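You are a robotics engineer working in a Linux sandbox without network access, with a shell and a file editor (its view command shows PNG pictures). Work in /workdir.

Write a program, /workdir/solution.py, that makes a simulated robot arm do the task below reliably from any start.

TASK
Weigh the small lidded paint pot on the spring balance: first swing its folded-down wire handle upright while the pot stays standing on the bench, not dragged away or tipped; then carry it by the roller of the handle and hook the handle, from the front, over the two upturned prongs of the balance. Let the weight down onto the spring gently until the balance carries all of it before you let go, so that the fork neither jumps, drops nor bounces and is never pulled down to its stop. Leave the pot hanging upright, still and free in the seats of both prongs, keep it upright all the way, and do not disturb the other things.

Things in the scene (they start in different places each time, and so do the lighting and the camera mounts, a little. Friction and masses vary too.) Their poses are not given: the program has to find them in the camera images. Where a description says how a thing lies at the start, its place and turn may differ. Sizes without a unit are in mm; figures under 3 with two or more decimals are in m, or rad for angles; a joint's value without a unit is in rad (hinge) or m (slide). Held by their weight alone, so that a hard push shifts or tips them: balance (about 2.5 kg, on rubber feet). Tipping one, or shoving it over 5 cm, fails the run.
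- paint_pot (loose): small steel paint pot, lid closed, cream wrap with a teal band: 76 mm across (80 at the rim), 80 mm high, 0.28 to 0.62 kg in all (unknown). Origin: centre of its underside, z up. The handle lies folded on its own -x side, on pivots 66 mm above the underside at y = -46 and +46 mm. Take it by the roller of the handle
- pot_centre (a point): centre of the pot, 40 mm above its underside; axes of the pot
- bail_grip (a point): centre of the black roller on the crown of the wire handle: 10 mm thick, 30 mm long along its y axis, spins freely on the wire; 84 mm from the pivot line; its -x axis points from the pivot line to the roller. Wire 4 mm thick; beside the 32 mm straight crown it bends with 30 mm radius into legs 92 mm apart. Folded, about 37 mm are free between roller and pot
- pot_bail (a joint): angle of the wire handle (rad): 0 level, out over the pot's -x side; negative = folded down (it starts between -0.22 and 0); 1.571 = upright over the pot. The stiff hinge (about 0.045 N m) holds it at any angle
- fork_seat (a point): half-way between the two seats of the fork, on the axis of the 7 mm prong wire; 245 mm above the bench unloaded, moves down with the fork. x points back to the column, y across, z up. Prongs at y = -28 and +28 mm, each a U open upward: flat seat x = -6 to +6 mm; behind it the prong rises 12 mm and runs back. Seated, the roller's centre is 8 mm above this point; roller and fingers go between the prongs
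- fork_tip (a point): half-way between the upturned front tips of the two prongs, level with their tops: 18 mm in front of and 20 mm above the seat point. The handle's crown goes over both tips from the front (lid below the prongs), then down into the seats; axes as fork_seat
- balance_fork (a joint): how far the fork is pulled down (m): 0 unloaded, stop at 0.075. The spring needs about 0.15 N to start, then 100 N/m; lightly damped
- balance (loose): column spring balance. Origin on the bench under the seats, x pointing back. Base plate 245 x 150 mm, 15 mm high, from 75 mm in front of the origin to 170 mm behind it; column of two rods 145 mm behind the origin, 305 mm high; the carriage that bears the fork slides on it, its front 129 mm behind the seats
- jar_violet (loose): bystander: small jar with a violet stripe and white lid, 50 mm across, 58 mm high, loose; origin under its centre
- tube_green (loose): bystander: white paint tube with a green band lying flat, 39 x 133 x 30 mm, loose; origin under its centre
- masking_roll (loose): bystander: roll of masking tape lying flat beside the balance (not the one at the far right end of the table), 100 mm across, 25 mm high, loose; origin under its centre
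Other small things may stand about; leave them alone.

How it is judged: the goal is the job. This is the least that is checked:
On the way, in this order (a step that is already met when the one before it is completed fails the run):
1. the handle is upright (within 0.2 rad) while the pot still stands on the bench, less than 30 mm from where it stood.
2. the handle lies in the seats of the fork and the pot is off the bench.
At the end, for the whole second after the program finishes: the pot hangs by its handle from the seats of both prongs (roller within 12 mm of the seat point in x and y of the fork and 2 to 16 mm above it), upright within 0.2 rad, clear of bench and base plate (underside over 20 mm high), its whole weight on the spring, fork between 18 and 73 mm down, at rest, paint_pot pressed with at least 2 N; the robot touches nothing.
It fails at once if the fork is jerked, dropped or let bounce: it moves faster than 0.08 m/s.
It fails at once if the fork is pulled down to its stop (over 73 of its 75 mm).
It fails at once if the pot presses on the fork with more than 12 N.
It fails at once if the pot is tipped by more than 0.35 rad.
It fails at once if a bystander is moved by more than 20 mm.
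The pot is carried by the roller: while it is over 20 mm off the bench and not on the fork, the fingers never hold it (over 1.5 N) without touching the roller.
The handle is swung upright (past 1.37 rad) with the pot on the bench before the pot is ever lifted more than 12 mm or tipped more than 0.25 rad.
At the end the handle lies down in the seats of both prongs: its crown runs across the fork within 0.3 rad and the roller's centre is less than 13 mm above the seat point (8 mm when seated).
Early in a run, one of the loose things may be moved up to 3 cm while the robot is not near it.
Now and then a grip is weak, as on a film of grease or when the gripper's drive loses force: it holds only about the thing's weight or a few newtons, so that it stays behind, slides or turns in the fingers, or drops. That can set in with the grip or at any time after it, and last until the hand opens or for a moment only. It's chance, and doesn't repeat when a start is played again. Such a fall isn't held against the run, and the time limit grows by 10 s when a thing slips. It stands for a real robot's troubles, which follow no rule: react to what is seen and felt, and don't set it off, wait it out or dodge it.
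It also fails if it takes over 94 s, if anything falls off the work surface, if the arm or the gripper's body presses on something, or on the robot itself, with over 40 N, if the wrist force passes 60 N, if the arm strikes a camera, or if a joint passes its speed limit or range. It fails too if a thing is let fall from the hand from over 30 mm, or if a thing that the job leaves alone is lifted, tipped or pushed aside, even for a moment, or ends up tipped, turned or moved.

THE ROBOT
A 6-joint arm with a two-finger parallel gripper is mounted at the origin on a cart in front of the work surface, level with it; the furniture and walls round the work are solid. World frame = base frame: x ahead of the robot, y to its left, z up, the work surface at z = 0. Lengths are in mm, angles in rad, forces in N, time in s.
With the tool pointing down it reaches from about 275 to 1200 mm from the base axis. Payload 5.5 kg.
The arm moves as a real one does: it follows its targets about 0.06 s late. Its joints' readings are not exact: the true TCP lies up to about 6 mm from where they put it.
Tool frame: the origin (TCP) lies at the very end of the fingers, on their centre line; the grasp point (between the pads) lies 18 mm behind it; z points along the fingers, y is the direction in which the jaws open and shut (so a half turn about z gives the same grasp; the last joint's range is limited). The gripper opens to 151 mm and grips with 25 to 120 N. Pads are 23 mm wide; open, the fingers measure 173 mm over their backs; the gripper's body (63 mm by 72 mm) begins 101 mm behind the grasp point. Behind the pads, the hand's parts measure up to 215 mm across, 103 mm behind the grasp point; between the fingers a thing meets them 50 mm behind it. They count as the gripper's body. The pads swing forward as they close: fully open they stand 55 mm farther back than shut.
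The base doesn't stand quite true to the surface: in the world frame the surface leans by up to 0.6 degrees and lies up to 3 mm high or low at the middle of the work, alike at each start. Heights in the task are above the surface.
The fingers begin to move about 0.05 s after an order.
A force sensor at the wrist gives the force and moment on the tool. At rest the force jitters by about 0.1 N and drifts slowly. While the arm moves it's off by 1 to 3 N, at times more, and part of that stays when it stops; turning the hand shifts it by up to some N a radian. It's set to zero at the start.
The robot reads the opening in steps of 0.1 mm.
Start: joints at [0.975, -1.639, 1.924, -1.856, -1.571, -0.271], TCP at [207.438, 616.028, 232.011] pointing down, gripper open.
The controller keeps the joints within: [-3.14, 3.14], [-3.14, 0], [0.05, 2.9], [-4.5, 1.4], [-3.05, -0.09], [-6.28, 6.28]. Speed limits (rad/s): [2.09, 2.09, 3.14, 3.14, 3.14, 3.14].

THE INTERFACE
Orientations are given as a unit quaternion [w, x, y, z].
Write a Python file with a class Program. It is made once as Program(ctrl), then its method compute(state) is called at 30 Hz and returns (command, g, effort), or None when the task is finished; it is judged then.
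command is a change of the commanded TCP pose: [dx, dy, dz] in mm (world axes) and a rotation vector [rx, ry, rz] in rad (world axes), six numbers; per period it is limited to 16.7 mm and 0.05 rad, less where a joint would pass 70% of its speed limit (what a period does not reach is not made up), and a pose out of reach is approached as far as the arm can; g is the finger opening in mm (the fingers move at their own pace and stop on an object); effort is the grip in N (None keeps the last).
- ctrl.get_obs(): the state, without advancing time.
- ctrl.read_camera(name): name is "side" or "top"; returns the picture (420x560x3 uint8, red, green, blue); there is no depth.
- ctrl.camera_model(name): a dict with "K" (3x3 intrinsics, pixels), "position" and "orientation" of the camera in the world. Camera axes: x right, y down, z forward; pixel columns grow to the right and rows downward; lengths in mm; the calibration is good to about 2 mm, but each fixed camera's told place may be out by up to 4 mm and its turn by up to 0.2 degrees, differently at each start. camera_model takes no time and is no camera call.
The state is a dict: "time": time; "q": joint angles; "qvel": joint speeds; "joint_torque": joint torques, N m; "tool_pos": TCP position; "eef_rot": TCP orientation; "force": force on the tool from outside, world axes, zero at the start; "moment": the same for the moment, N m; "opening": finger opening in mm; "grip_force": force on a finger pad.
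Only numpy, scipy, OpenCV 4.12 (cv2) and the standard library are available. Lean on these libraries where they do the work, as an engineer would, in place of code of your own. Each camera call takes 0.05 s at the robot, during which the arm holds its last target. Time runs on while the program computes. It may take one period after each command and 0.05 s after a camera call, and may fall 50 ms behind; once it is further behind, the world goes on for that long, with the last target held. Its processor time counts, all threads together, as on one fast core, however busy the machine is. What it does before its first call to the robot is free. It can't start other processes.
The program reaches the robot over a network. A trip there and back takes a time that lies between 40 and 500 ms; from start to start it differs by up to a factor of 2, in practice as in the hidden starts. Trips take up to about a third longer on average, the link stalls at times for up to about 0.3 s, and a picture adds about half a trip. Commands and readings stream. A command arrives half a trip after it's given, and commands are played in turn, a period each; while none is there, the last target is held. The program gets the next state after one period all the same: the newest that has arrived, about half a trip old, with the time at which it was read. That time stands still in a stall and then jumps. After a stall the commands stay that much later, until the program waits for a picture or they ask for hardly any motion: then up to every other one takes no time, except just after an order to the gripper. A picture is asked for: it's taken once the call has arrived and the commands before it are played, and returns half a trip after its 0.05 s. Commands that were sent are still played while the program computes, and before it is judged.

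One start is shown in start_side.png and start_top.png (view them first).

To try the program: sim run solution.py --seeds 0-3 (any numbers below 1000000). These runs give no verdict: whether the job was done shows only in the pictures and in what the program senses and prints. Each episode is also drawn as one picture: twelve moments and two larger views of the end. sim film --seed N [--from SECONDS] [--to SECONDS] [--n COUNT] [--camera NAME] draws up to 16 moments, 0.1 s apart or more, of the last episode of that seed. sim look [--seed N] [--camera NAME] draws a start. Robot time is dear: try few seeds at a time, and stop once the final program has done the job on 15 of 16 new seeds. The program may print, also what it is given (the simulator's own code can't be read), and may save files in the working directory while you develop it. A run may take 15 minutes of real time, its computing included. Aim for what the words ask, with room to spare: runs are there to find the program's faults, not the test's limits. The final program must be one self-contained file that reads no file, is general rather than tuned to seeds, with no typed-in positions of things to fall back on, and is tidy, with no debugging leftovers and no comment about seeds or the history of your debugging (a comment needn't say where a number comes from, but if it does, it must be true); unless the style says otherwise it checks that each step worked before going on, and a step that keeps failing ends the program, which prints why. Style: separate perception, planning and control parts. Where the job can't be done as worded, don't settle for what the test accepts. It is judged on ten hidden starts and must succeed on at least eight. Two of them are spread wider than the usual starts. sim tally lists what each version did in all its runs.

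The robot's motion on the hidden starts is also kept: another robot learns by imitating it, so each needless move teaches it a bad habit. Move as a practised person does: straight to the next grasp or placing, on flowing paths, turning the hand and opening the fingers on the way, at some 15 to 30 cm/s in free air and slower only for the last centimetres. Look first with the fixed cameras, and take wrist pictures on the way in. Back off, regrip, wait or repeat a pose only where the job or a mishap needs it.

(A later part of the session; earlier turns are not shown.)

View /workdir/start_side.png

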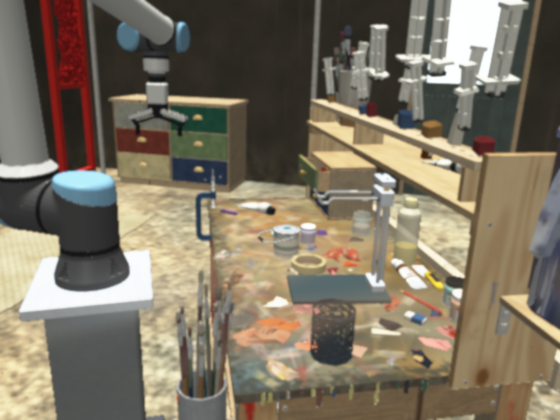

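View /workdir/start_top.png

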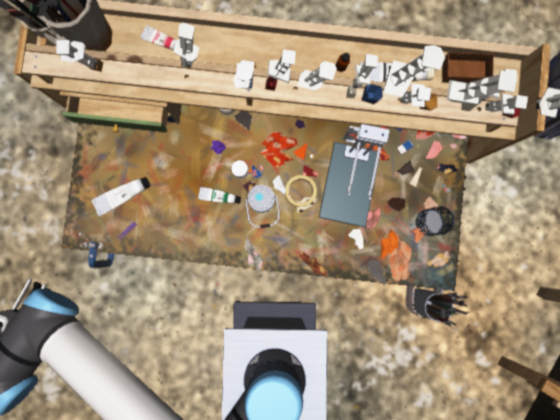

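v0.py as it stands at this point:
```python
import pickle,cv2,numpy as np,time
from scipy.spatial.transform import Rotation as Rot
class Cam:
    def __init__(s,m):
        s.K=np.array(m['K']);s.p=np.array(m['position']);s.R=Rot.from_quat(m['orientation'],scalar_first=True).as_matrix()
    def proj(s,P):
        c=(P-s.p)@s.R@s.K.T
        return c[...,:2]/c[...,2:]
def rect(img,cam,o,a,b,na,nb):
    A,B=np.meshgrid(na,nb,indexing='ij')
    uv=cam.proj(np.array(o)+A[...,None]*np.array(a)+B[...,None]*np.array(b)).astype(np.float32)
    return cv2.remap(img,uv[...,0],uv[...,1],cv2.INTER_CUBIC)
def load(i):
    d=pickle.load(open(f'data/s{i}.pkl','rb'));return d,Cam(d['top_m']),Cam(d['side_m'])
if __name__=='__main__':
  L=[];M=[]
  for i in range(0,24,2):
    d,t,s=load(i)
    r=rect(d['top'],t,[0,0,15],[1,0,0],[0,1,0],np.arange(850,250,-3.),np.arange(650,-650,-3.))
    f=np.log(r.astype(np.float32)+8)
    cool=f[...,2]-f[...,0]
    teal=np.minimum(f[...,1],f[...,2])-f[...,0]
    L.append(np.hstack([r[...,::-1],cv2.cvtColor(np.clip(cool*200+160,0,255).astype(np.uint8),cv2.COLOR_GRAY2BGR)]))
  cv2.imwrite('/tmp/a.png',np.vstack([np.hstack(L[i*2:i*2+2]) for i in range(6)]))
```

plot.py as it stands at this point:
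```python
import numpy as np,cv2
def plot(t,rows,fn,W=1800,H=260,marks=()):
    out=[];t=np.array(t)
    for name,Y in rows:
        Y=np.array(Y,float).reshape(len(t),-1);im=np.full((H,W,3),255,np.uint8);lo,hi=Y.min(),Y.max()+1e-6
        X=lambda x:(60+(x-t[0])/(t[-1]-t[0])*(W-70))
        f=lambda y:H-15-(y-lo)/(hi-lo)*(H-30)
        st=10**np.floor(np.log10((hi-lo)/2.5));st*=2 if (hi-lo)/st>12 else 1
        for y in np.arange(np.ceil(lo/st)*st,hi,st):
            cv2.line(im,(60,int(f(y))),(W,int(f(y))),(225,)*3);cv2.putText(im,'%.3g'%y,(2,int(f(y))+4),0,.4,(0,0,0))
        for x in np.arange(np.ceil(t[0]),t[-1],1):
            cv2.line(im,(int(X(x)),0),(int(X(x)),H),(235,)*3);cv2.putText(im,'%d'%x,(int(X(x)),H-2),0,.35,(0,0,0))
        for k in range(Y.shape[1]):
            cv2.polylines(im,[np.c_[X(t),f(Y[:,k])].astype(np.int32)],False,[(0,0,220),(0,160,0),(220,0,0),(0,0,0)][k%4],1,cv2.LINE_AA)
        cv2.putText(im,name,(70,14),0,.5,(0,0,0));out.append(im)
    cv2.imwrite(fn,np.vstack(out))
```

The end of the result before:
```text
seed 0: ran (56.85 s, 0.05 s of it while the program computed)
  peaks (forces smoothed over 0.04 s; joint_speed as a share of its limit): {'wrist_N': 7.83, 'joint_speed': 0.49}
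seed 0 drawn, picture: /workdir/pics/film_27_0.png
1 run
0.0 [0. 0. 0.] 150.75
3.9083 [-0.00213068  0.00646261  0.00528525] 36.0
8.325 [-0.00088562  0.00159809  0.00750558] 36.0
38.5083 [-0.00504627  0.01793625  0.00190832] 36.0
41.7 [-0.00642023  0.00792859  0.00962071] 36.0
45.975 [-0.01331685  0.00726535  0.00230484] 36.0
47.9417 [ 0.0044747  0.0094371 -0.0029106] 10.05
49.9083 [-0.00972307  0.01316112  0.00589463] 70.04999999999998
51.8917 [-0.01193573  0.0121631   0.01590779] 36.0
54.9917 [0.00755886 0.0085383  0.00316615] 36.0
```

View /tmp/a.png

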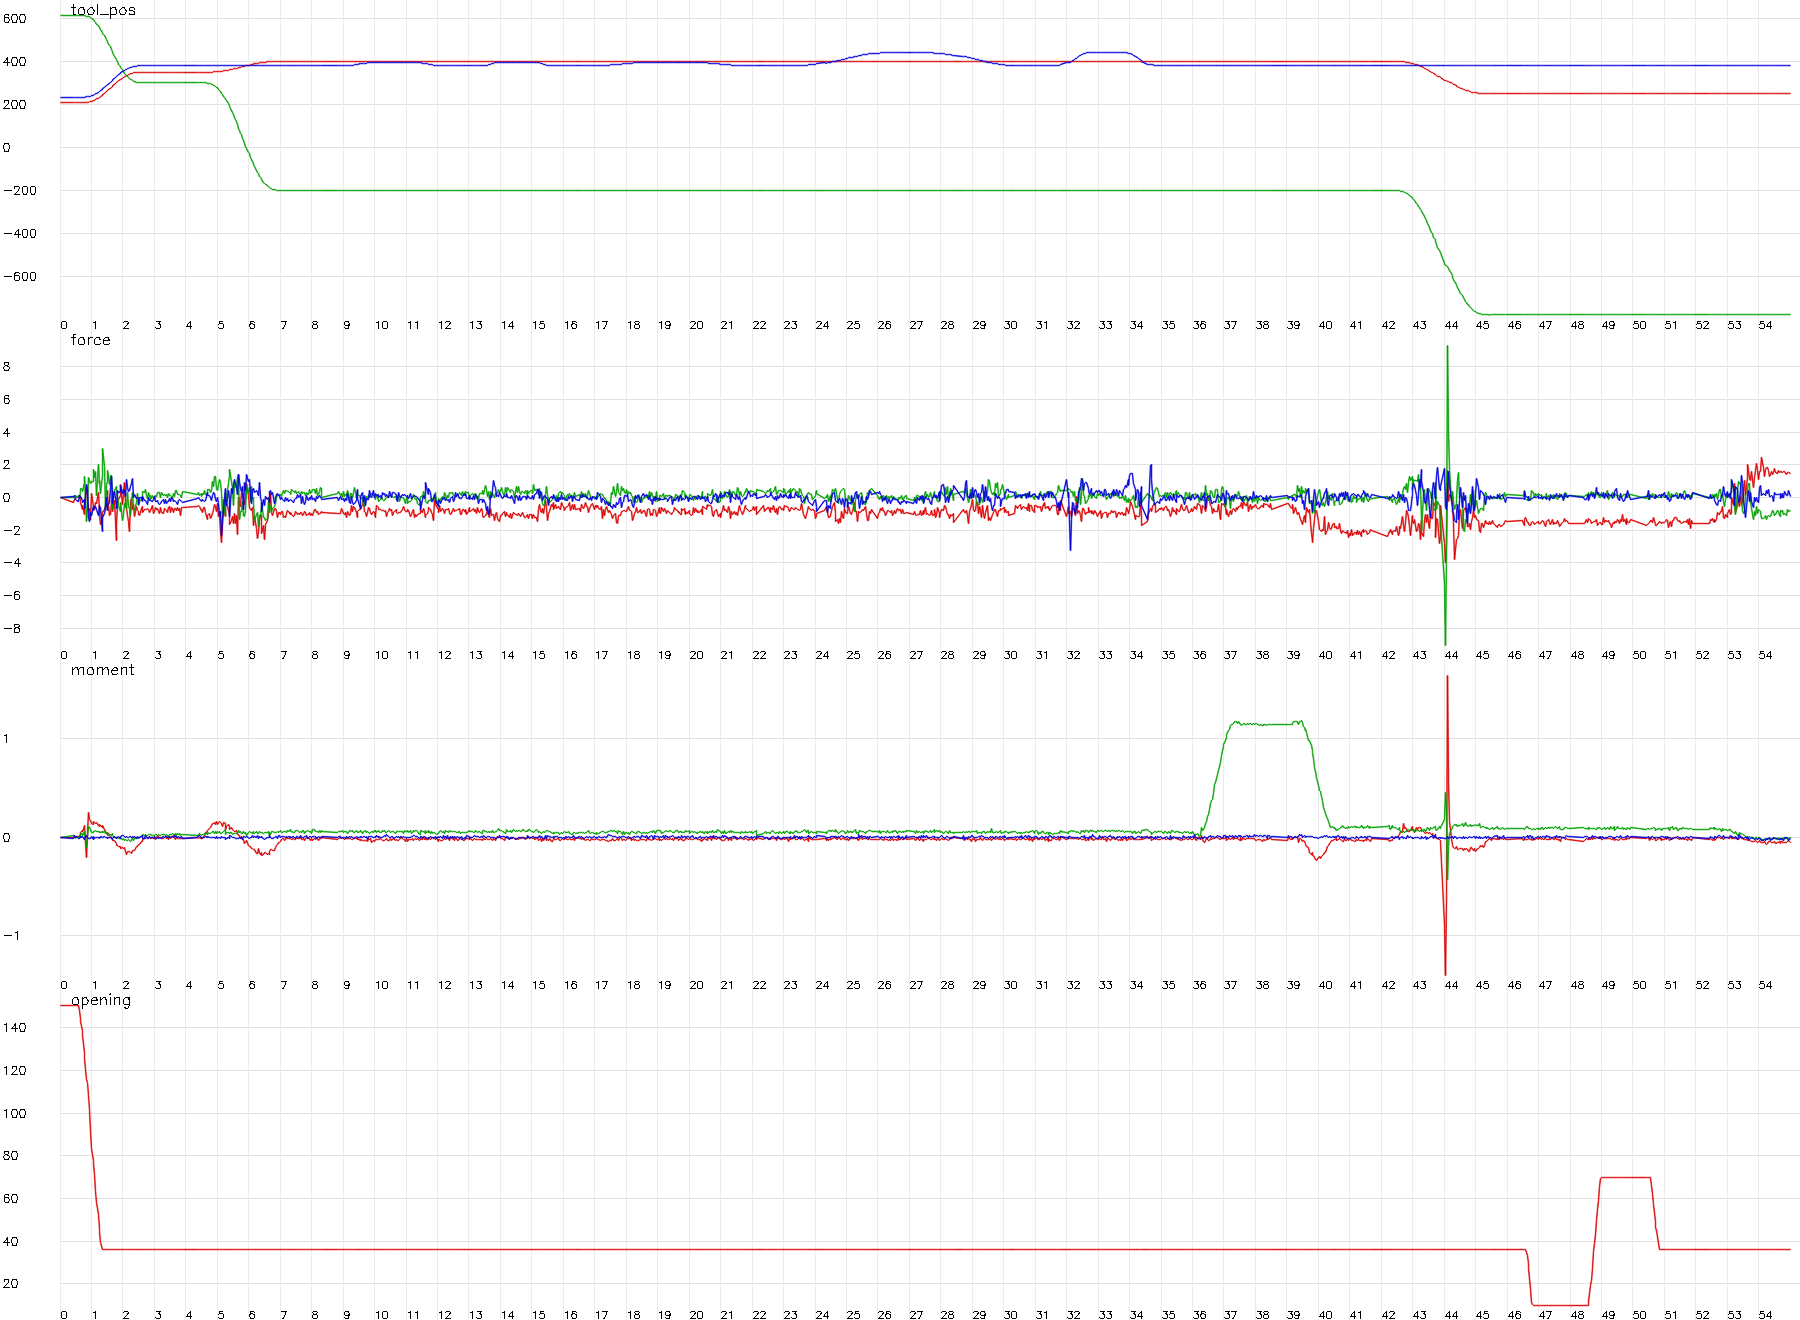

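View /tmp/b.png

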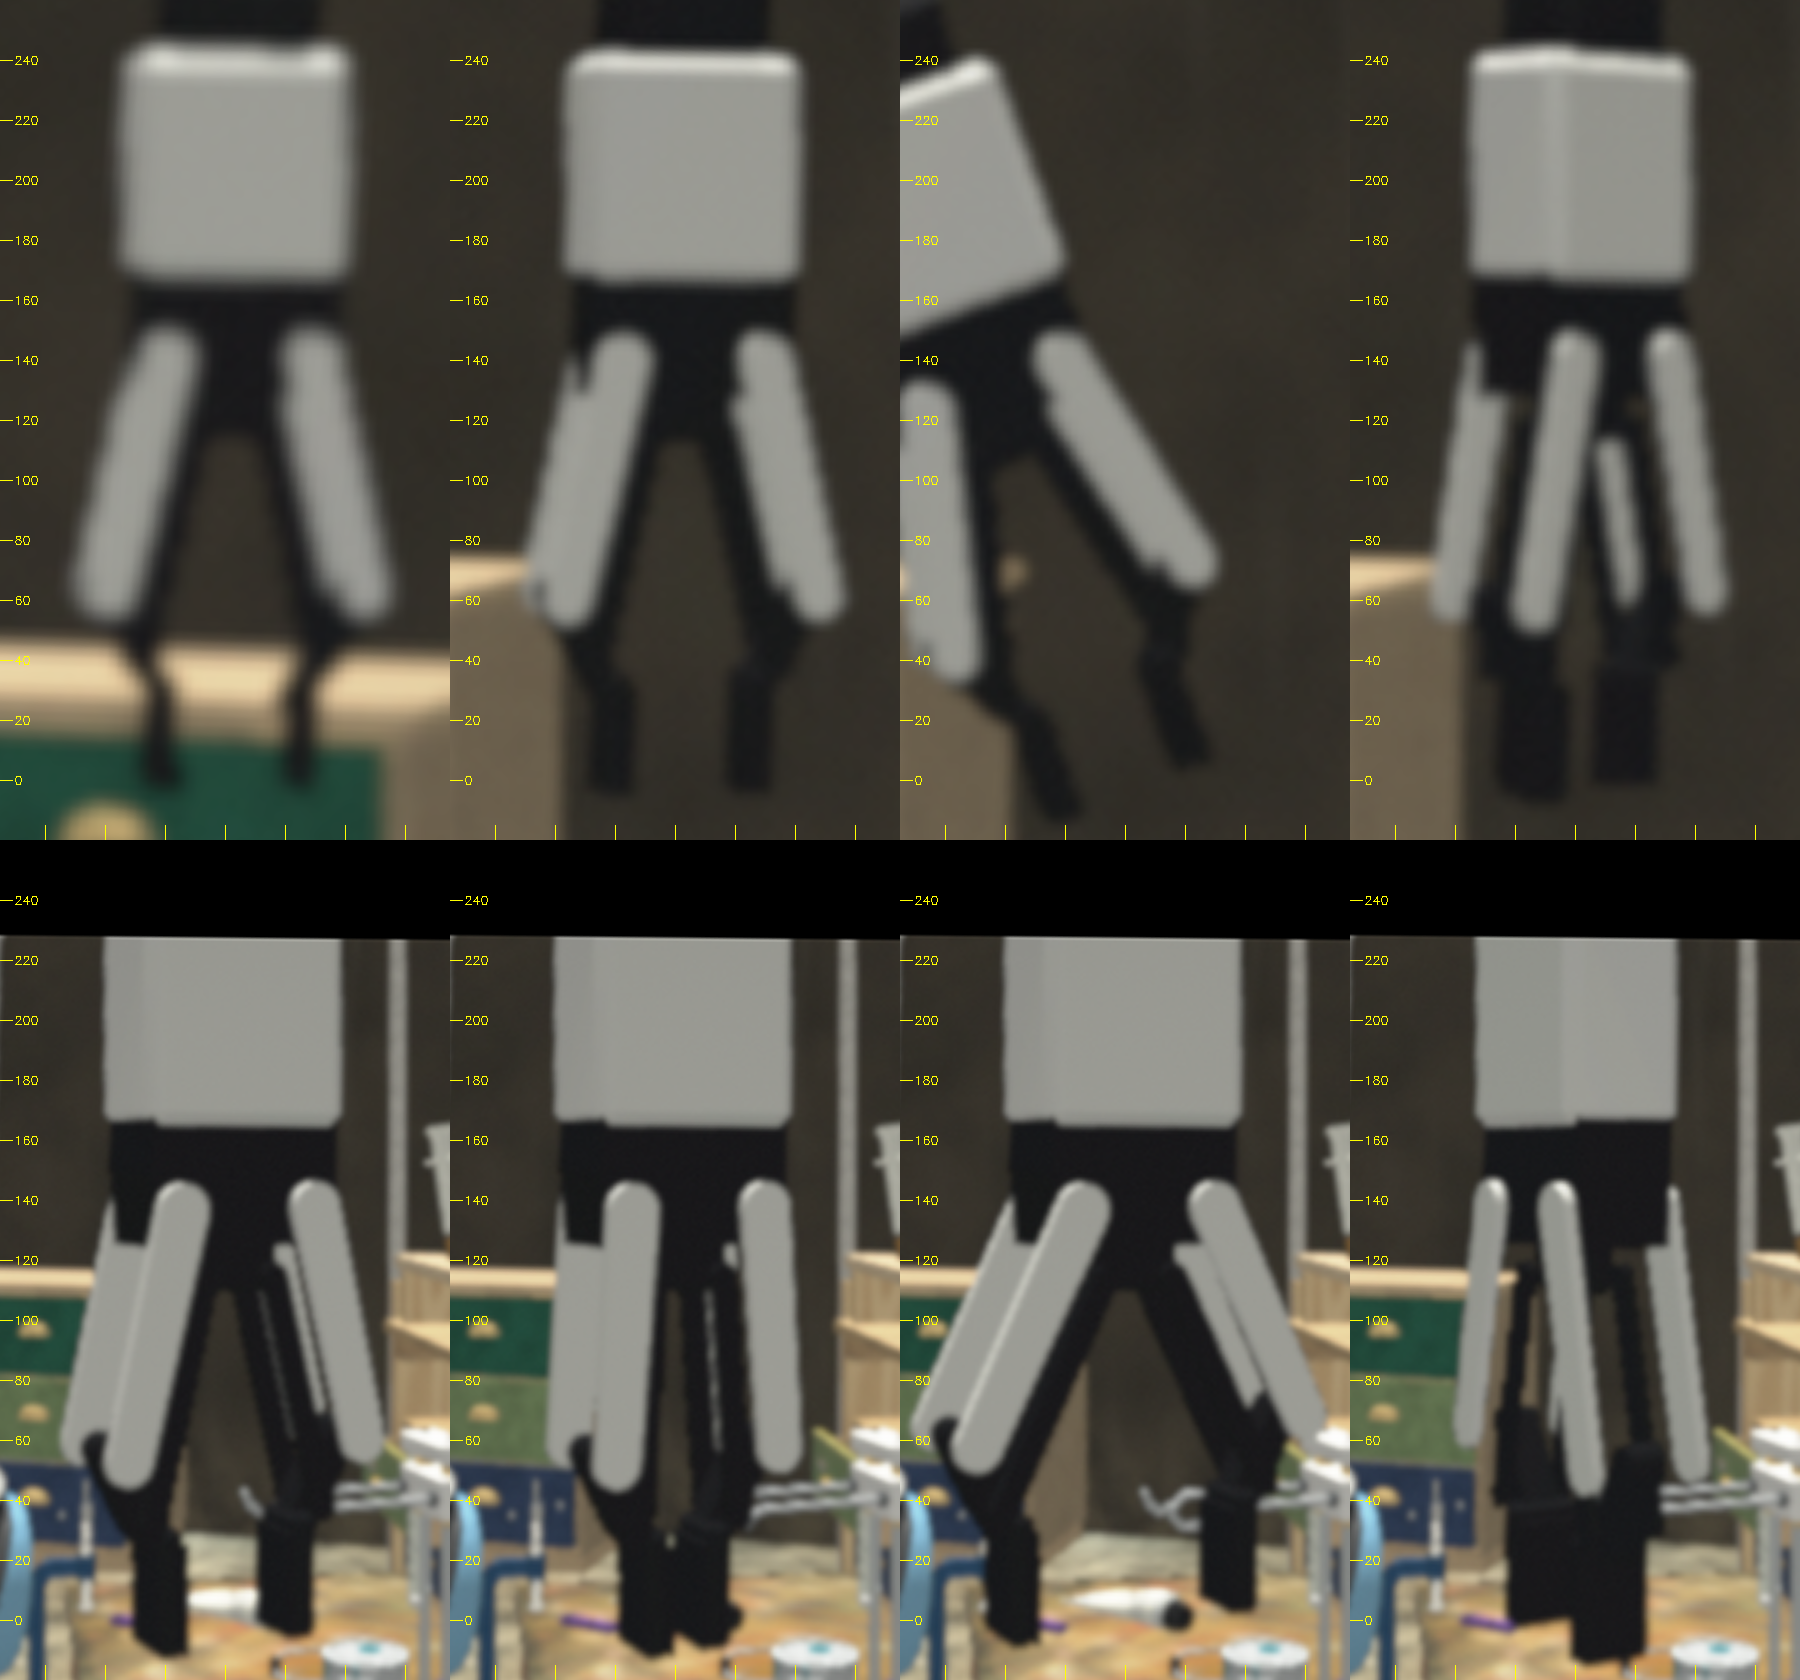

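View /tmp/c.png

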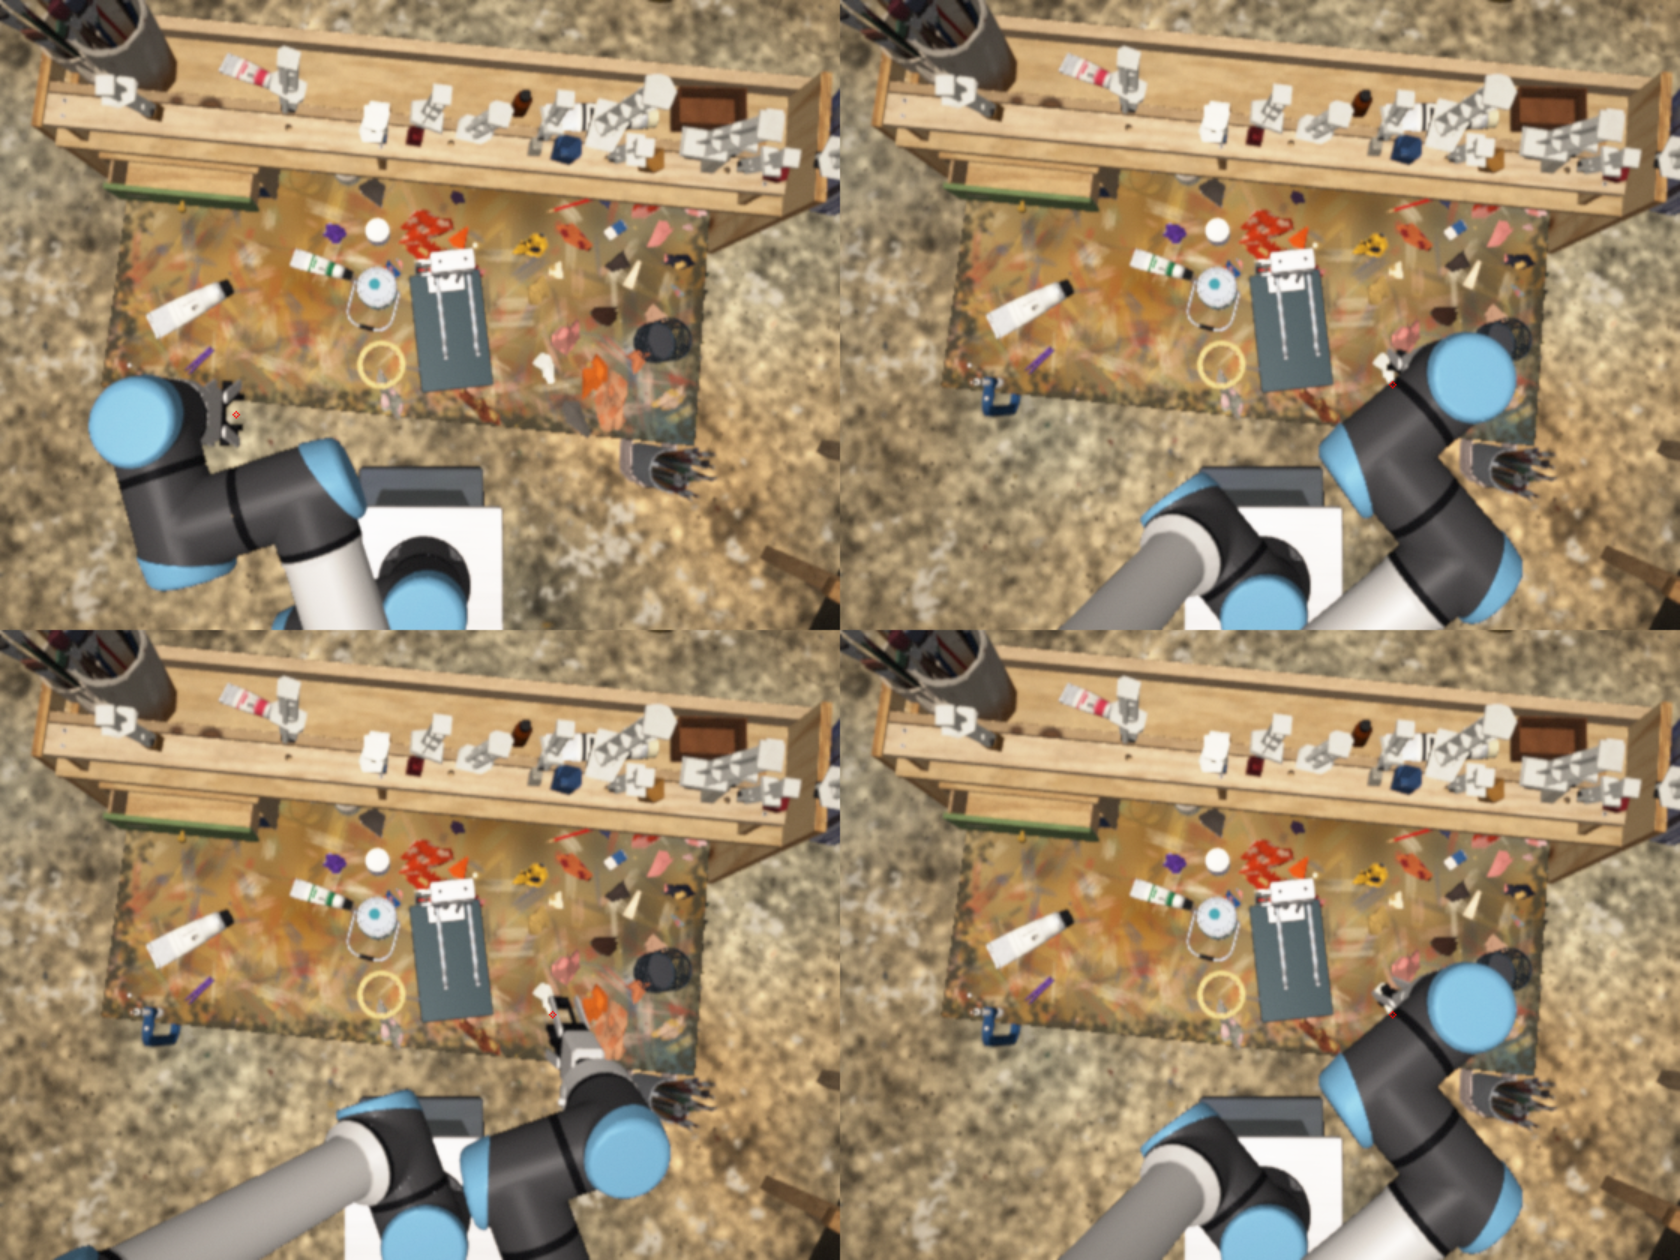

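```bash
cd /workdir; cat > a3.py <<'E'
from v0 import *;from plot import plot
d=pickle.load(open('data/h.pkl','rb'));L=[l[0] for l in d['log']];t=np.array([l['time'] for l in L])
F=np.array([l['force'] for l in L]);z=np.array([l['tool_pos'][2] for l in L]);J=np.array([l['joint_torque'] for l in L])
m=(t>7)&(t<36)
from scipy.ndimage import uniform_filter1d as uf
plot(t[m],[('z',z[m]),('fz',np.c_[F[m,2],uf(F[:,2],20)[m]]),('fx',np.c_[F[m,0],uf(F[:,0],20)[m]]),('J',J[m,1:3]-J[m,1:3].mean(0))],'/tmp/a.png',H=330)
print(np.unique(np.round(np.diff(t),3),return_counts=True))
s=Cam(d['side']);tp=Cam(d['top'])
for st,p,g,si,to in d['pics'][1:5]:
    f=to.astype(float);mk=((f[...,2]-f[...,0])>.25*f[...,2]+8).astype(np.uint8);n,lab,stt,c=cv2.connectedComponentsWithStats(mk)
    ax=-Rot.from_quat(st['eef_rot'],scalar_first=True).as_matrix()[:,2]
    u=tp.proj(p[:3]+450*ax);k=lab[int(u[1]),int(u[0])]
    hs=np.arange(400,500.);e=np.linalg.norm(tp.proj(p[:3]+hs[:,None]*ax)-c[k],axis=1);print(hs[e.argmin()],e.min(),np.sqrt(stt[k,4]/np.pi)*(1585-380-450)/505,to[int(u[1]),int(u[0])])
E
python3 a3.py
```

View /tmp/a.png

```text
(array([0.   , 0.008, 0.017, 0.025, 0.033, 0.042, 0.05 , 0.058, 0.067,
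       0.075, 0.092, 0.108, 0.117, 0.125, 0.133, 0.175, 0.183, 0.192,
       0.225, 0.25 , 0.267, 0.442, 0.467, 0.492, 0.5  , 0.508, 0.517,
       0.533]), array([ 55,  44, 104, 291, 606, 243, 102,  49,   6,   1,   2,   1,   1,
         1,   1,   1,   1,   2,   2,   1,   1,   1,   1,   1,   1,   2,
         2,   1]))
428.0 3.6209045918154343 46.07655985659084 [151 209 232]
440.0 1.2551162982278934 44.681163177585766 [141 201 228]
431.0 1.3795802541103415 44.22501685352 [129 185 214]
440.0 1.1787570224704778 44.69708377783359 [141 199 227]
```

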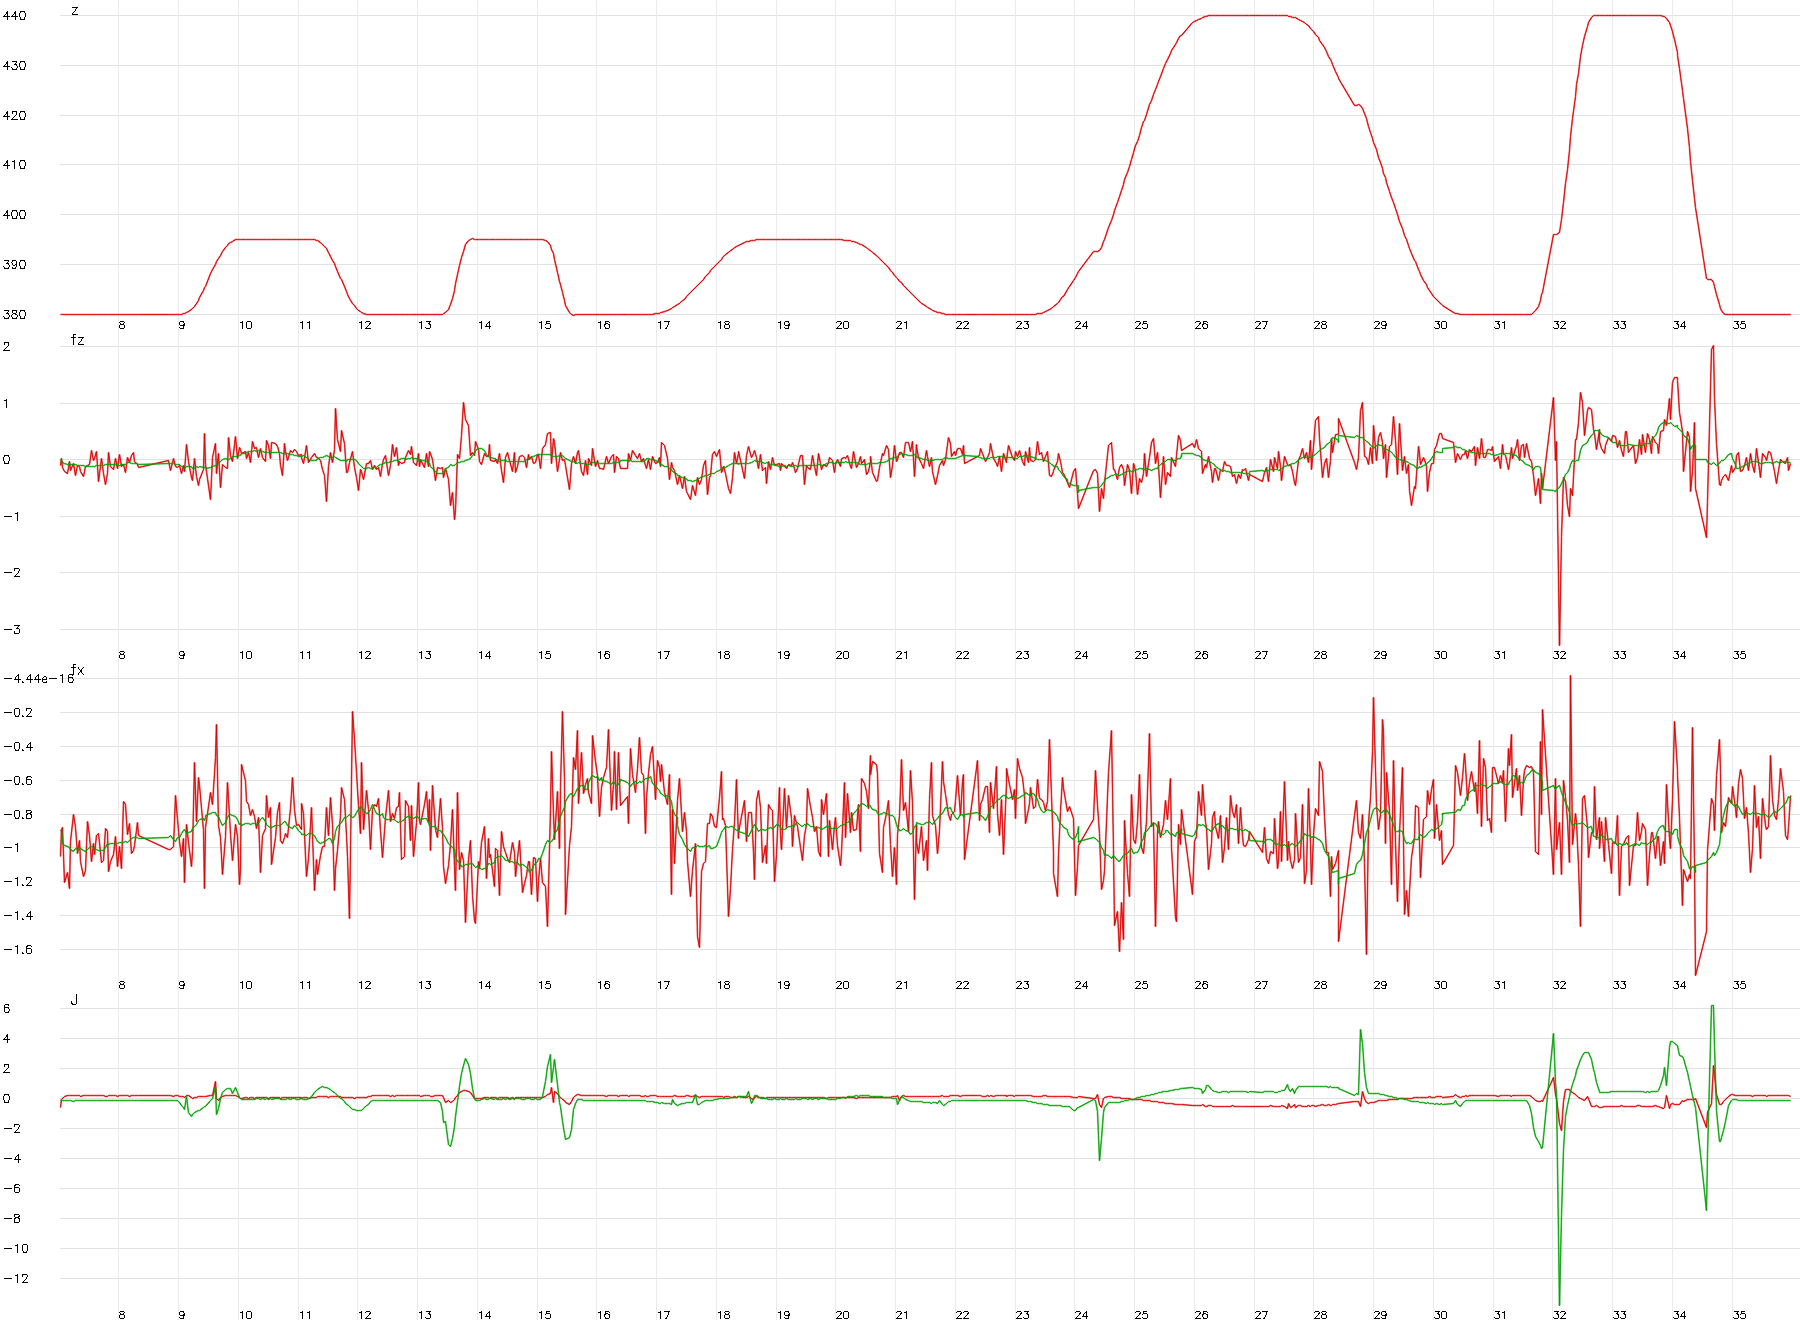

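```bash
cd /workdir; cat > a4.py <<'E'
from v0 import *;from plot import plot
d=pickle.load(open('data/h.pkl','rb'));L=[l[0] for l in d['log']];t=np.array([l['time'] for l in L])
F=np.array([l['force'] for l in L]);q=np.array([l['q'] for l in L]);v=np.array([l['qvel'] for l in L]);J=np.array([l['joint_torque'] for l in L]);z=np.array([l['tool_pos'][2] for l in L])
from scipy.ndimage import maximum_filter1d as mf
m=mf(np.abs(v).max(1),9)<.004;print(m.sum())
a=q[:,1];b=q[:,1]+q[:,2];u=J[:,1]-J[:,2];w=J[:,2]-J[:,3]
for y,an in((u,a),(w,b)):
    for X in (np.c_[np.cos(an)],np.c_[np.cos(an),np.sin(an)]):
        c=np.linalg.lstsq(X[m],y[m])[0];print(c,(y-X@c)[m].std())
ca=np.linalg.lstsq(np.c_[np.cos(a)][m],u[m])[0];cb=np.linalg.lstsq(np.c_[np.cos(b)][m],w[m])[0]
ru=u-ca*np.cos(a);rw=w-cb*np.cos(b)
M=np.stack([np.c_[.6127*np.sin(a),.6127*np.cos(a)],np.c_[.5716*np.sin(b),.5716*np.cos(b)]],1)
f=np.linalg.solve(M,np.c_[ru,rw][...,None])[...,0]
plot(t,[('z',z),('fz',np.clip(f[:,1],-1,1)),('fr',np.clip(f[:,0],-1,1))],'/tmp/a.png',H=330)
for i in range(24):
    s=pickle.load(open(f'data/s{i}.pkl','rb'))['st'];print(np.round(s['joint_torque'],2),end='')
E
python3 a4.py
```

View /tmp/a.png

```text
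616
[-98.59958269] 0.19746634284032946
[-9.85375463e+01 -4.10121929e-02] 0.19671418211306757
[-44.49467975] 0.031248402672153043
[-44.46953028   0.32068259] 0.022943713180521047
[ 2.700e-01 -4.125e+01 -4.695e+01 -4.510e+00  1.000e-02  1.000e-02][ 2.700e-01 -4.127e+01 -4.694e+01 -4.500e+00  3.000e-02  1.000e-02][ 2.700e-01 -4.129e+01 -4.695e+01 -4.510e+00  2.000e-02 -1.000e-02][ 2.600e-01 -4.131e+01 -4.696e+01 -4.490e+00  2.000e-02 -0.000e+00][ 2.700e-01 -4.130e+01 -4.696e+01 -4.500e+00  0.000e+00 -1.000e-02][ 2.700e-01 -4.132e+01 -4.697e+01 -4.490e+00 -0.000e+00  1.000e-02][ 2.600e-01 -4.130e+01 -4.695e+01 -4.490e+00  3.000e-02  1.000e-02][ 2.700e-01 -4.128e+01 -4.697e+01 -4.470e+00  0.000e+00 -2.000e-02][ 2.700e-01 -4.131e+01 -4.698e+01 -4.470e+00  0.000e+00 -1.000e-02][ 2.600e-01 -4.129e+01 -4.695e+01 -4.510e+00  0.000e+00  2.000e-02][ 2.600e-01 -4.130e+01 -4.697e+01 -4.490e+00  4.000e-02  0.000e+00][ 2.600e-01 -4.130e+01 -4.698e+01 -4.470e+00  2.000e-02 -3.000e-02][ 2.400e-01 -4.131e+01 -4.696e+01 -4.500e+00 -1.000e-02  1.000e-02][ 2.400e-01 -4.130e+01 -4.695e+01 -4.490e+00 -2.000e-02 -0.000e+00][ 2.500e-01 -4.131e+01 -4.695e+01 -4.480e+00  1.000e-02  1.000e-02][ 2.400e-01 -4.129e+01 -4.698e+01 -4.490e+00  2.000e-02  0.000e+00][ 2.600e-01 -4.130e+01 -4.694e+01 -4.470e+00  3.000e-02  1.000e-02][ 2.600e-01 -4.128e+01 -4.695e+01 -4.480e+00  1.000e-02  0.000e+00][ 2.400e-01 -4.129e+01 -4.694e+01 -4.500e+00  2.000e-02 -1.000e-02][ 2.300e-01 -4.128e+01 -4.695e+01 -4.470e+00  1.000e-02 -1.000e-02][ 2.700e-01 -4.133e+01 -4.696e+01 -4.470e+00  1.000e-02 -4.000e-02][ 2.400e-01 -4.128e+01 -4.697e+01 -4.500e+00  0.000e+00 -1.000e-02][ 2.500e-01 -4.131e+01 -4.696e+01 -4.490e+00  3.000e-02  3.000e-02][ 2.600e-01 -4.132e+01 -4.696e+01 -4.510e+00  2.000e-02 -1.000e-02]
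```

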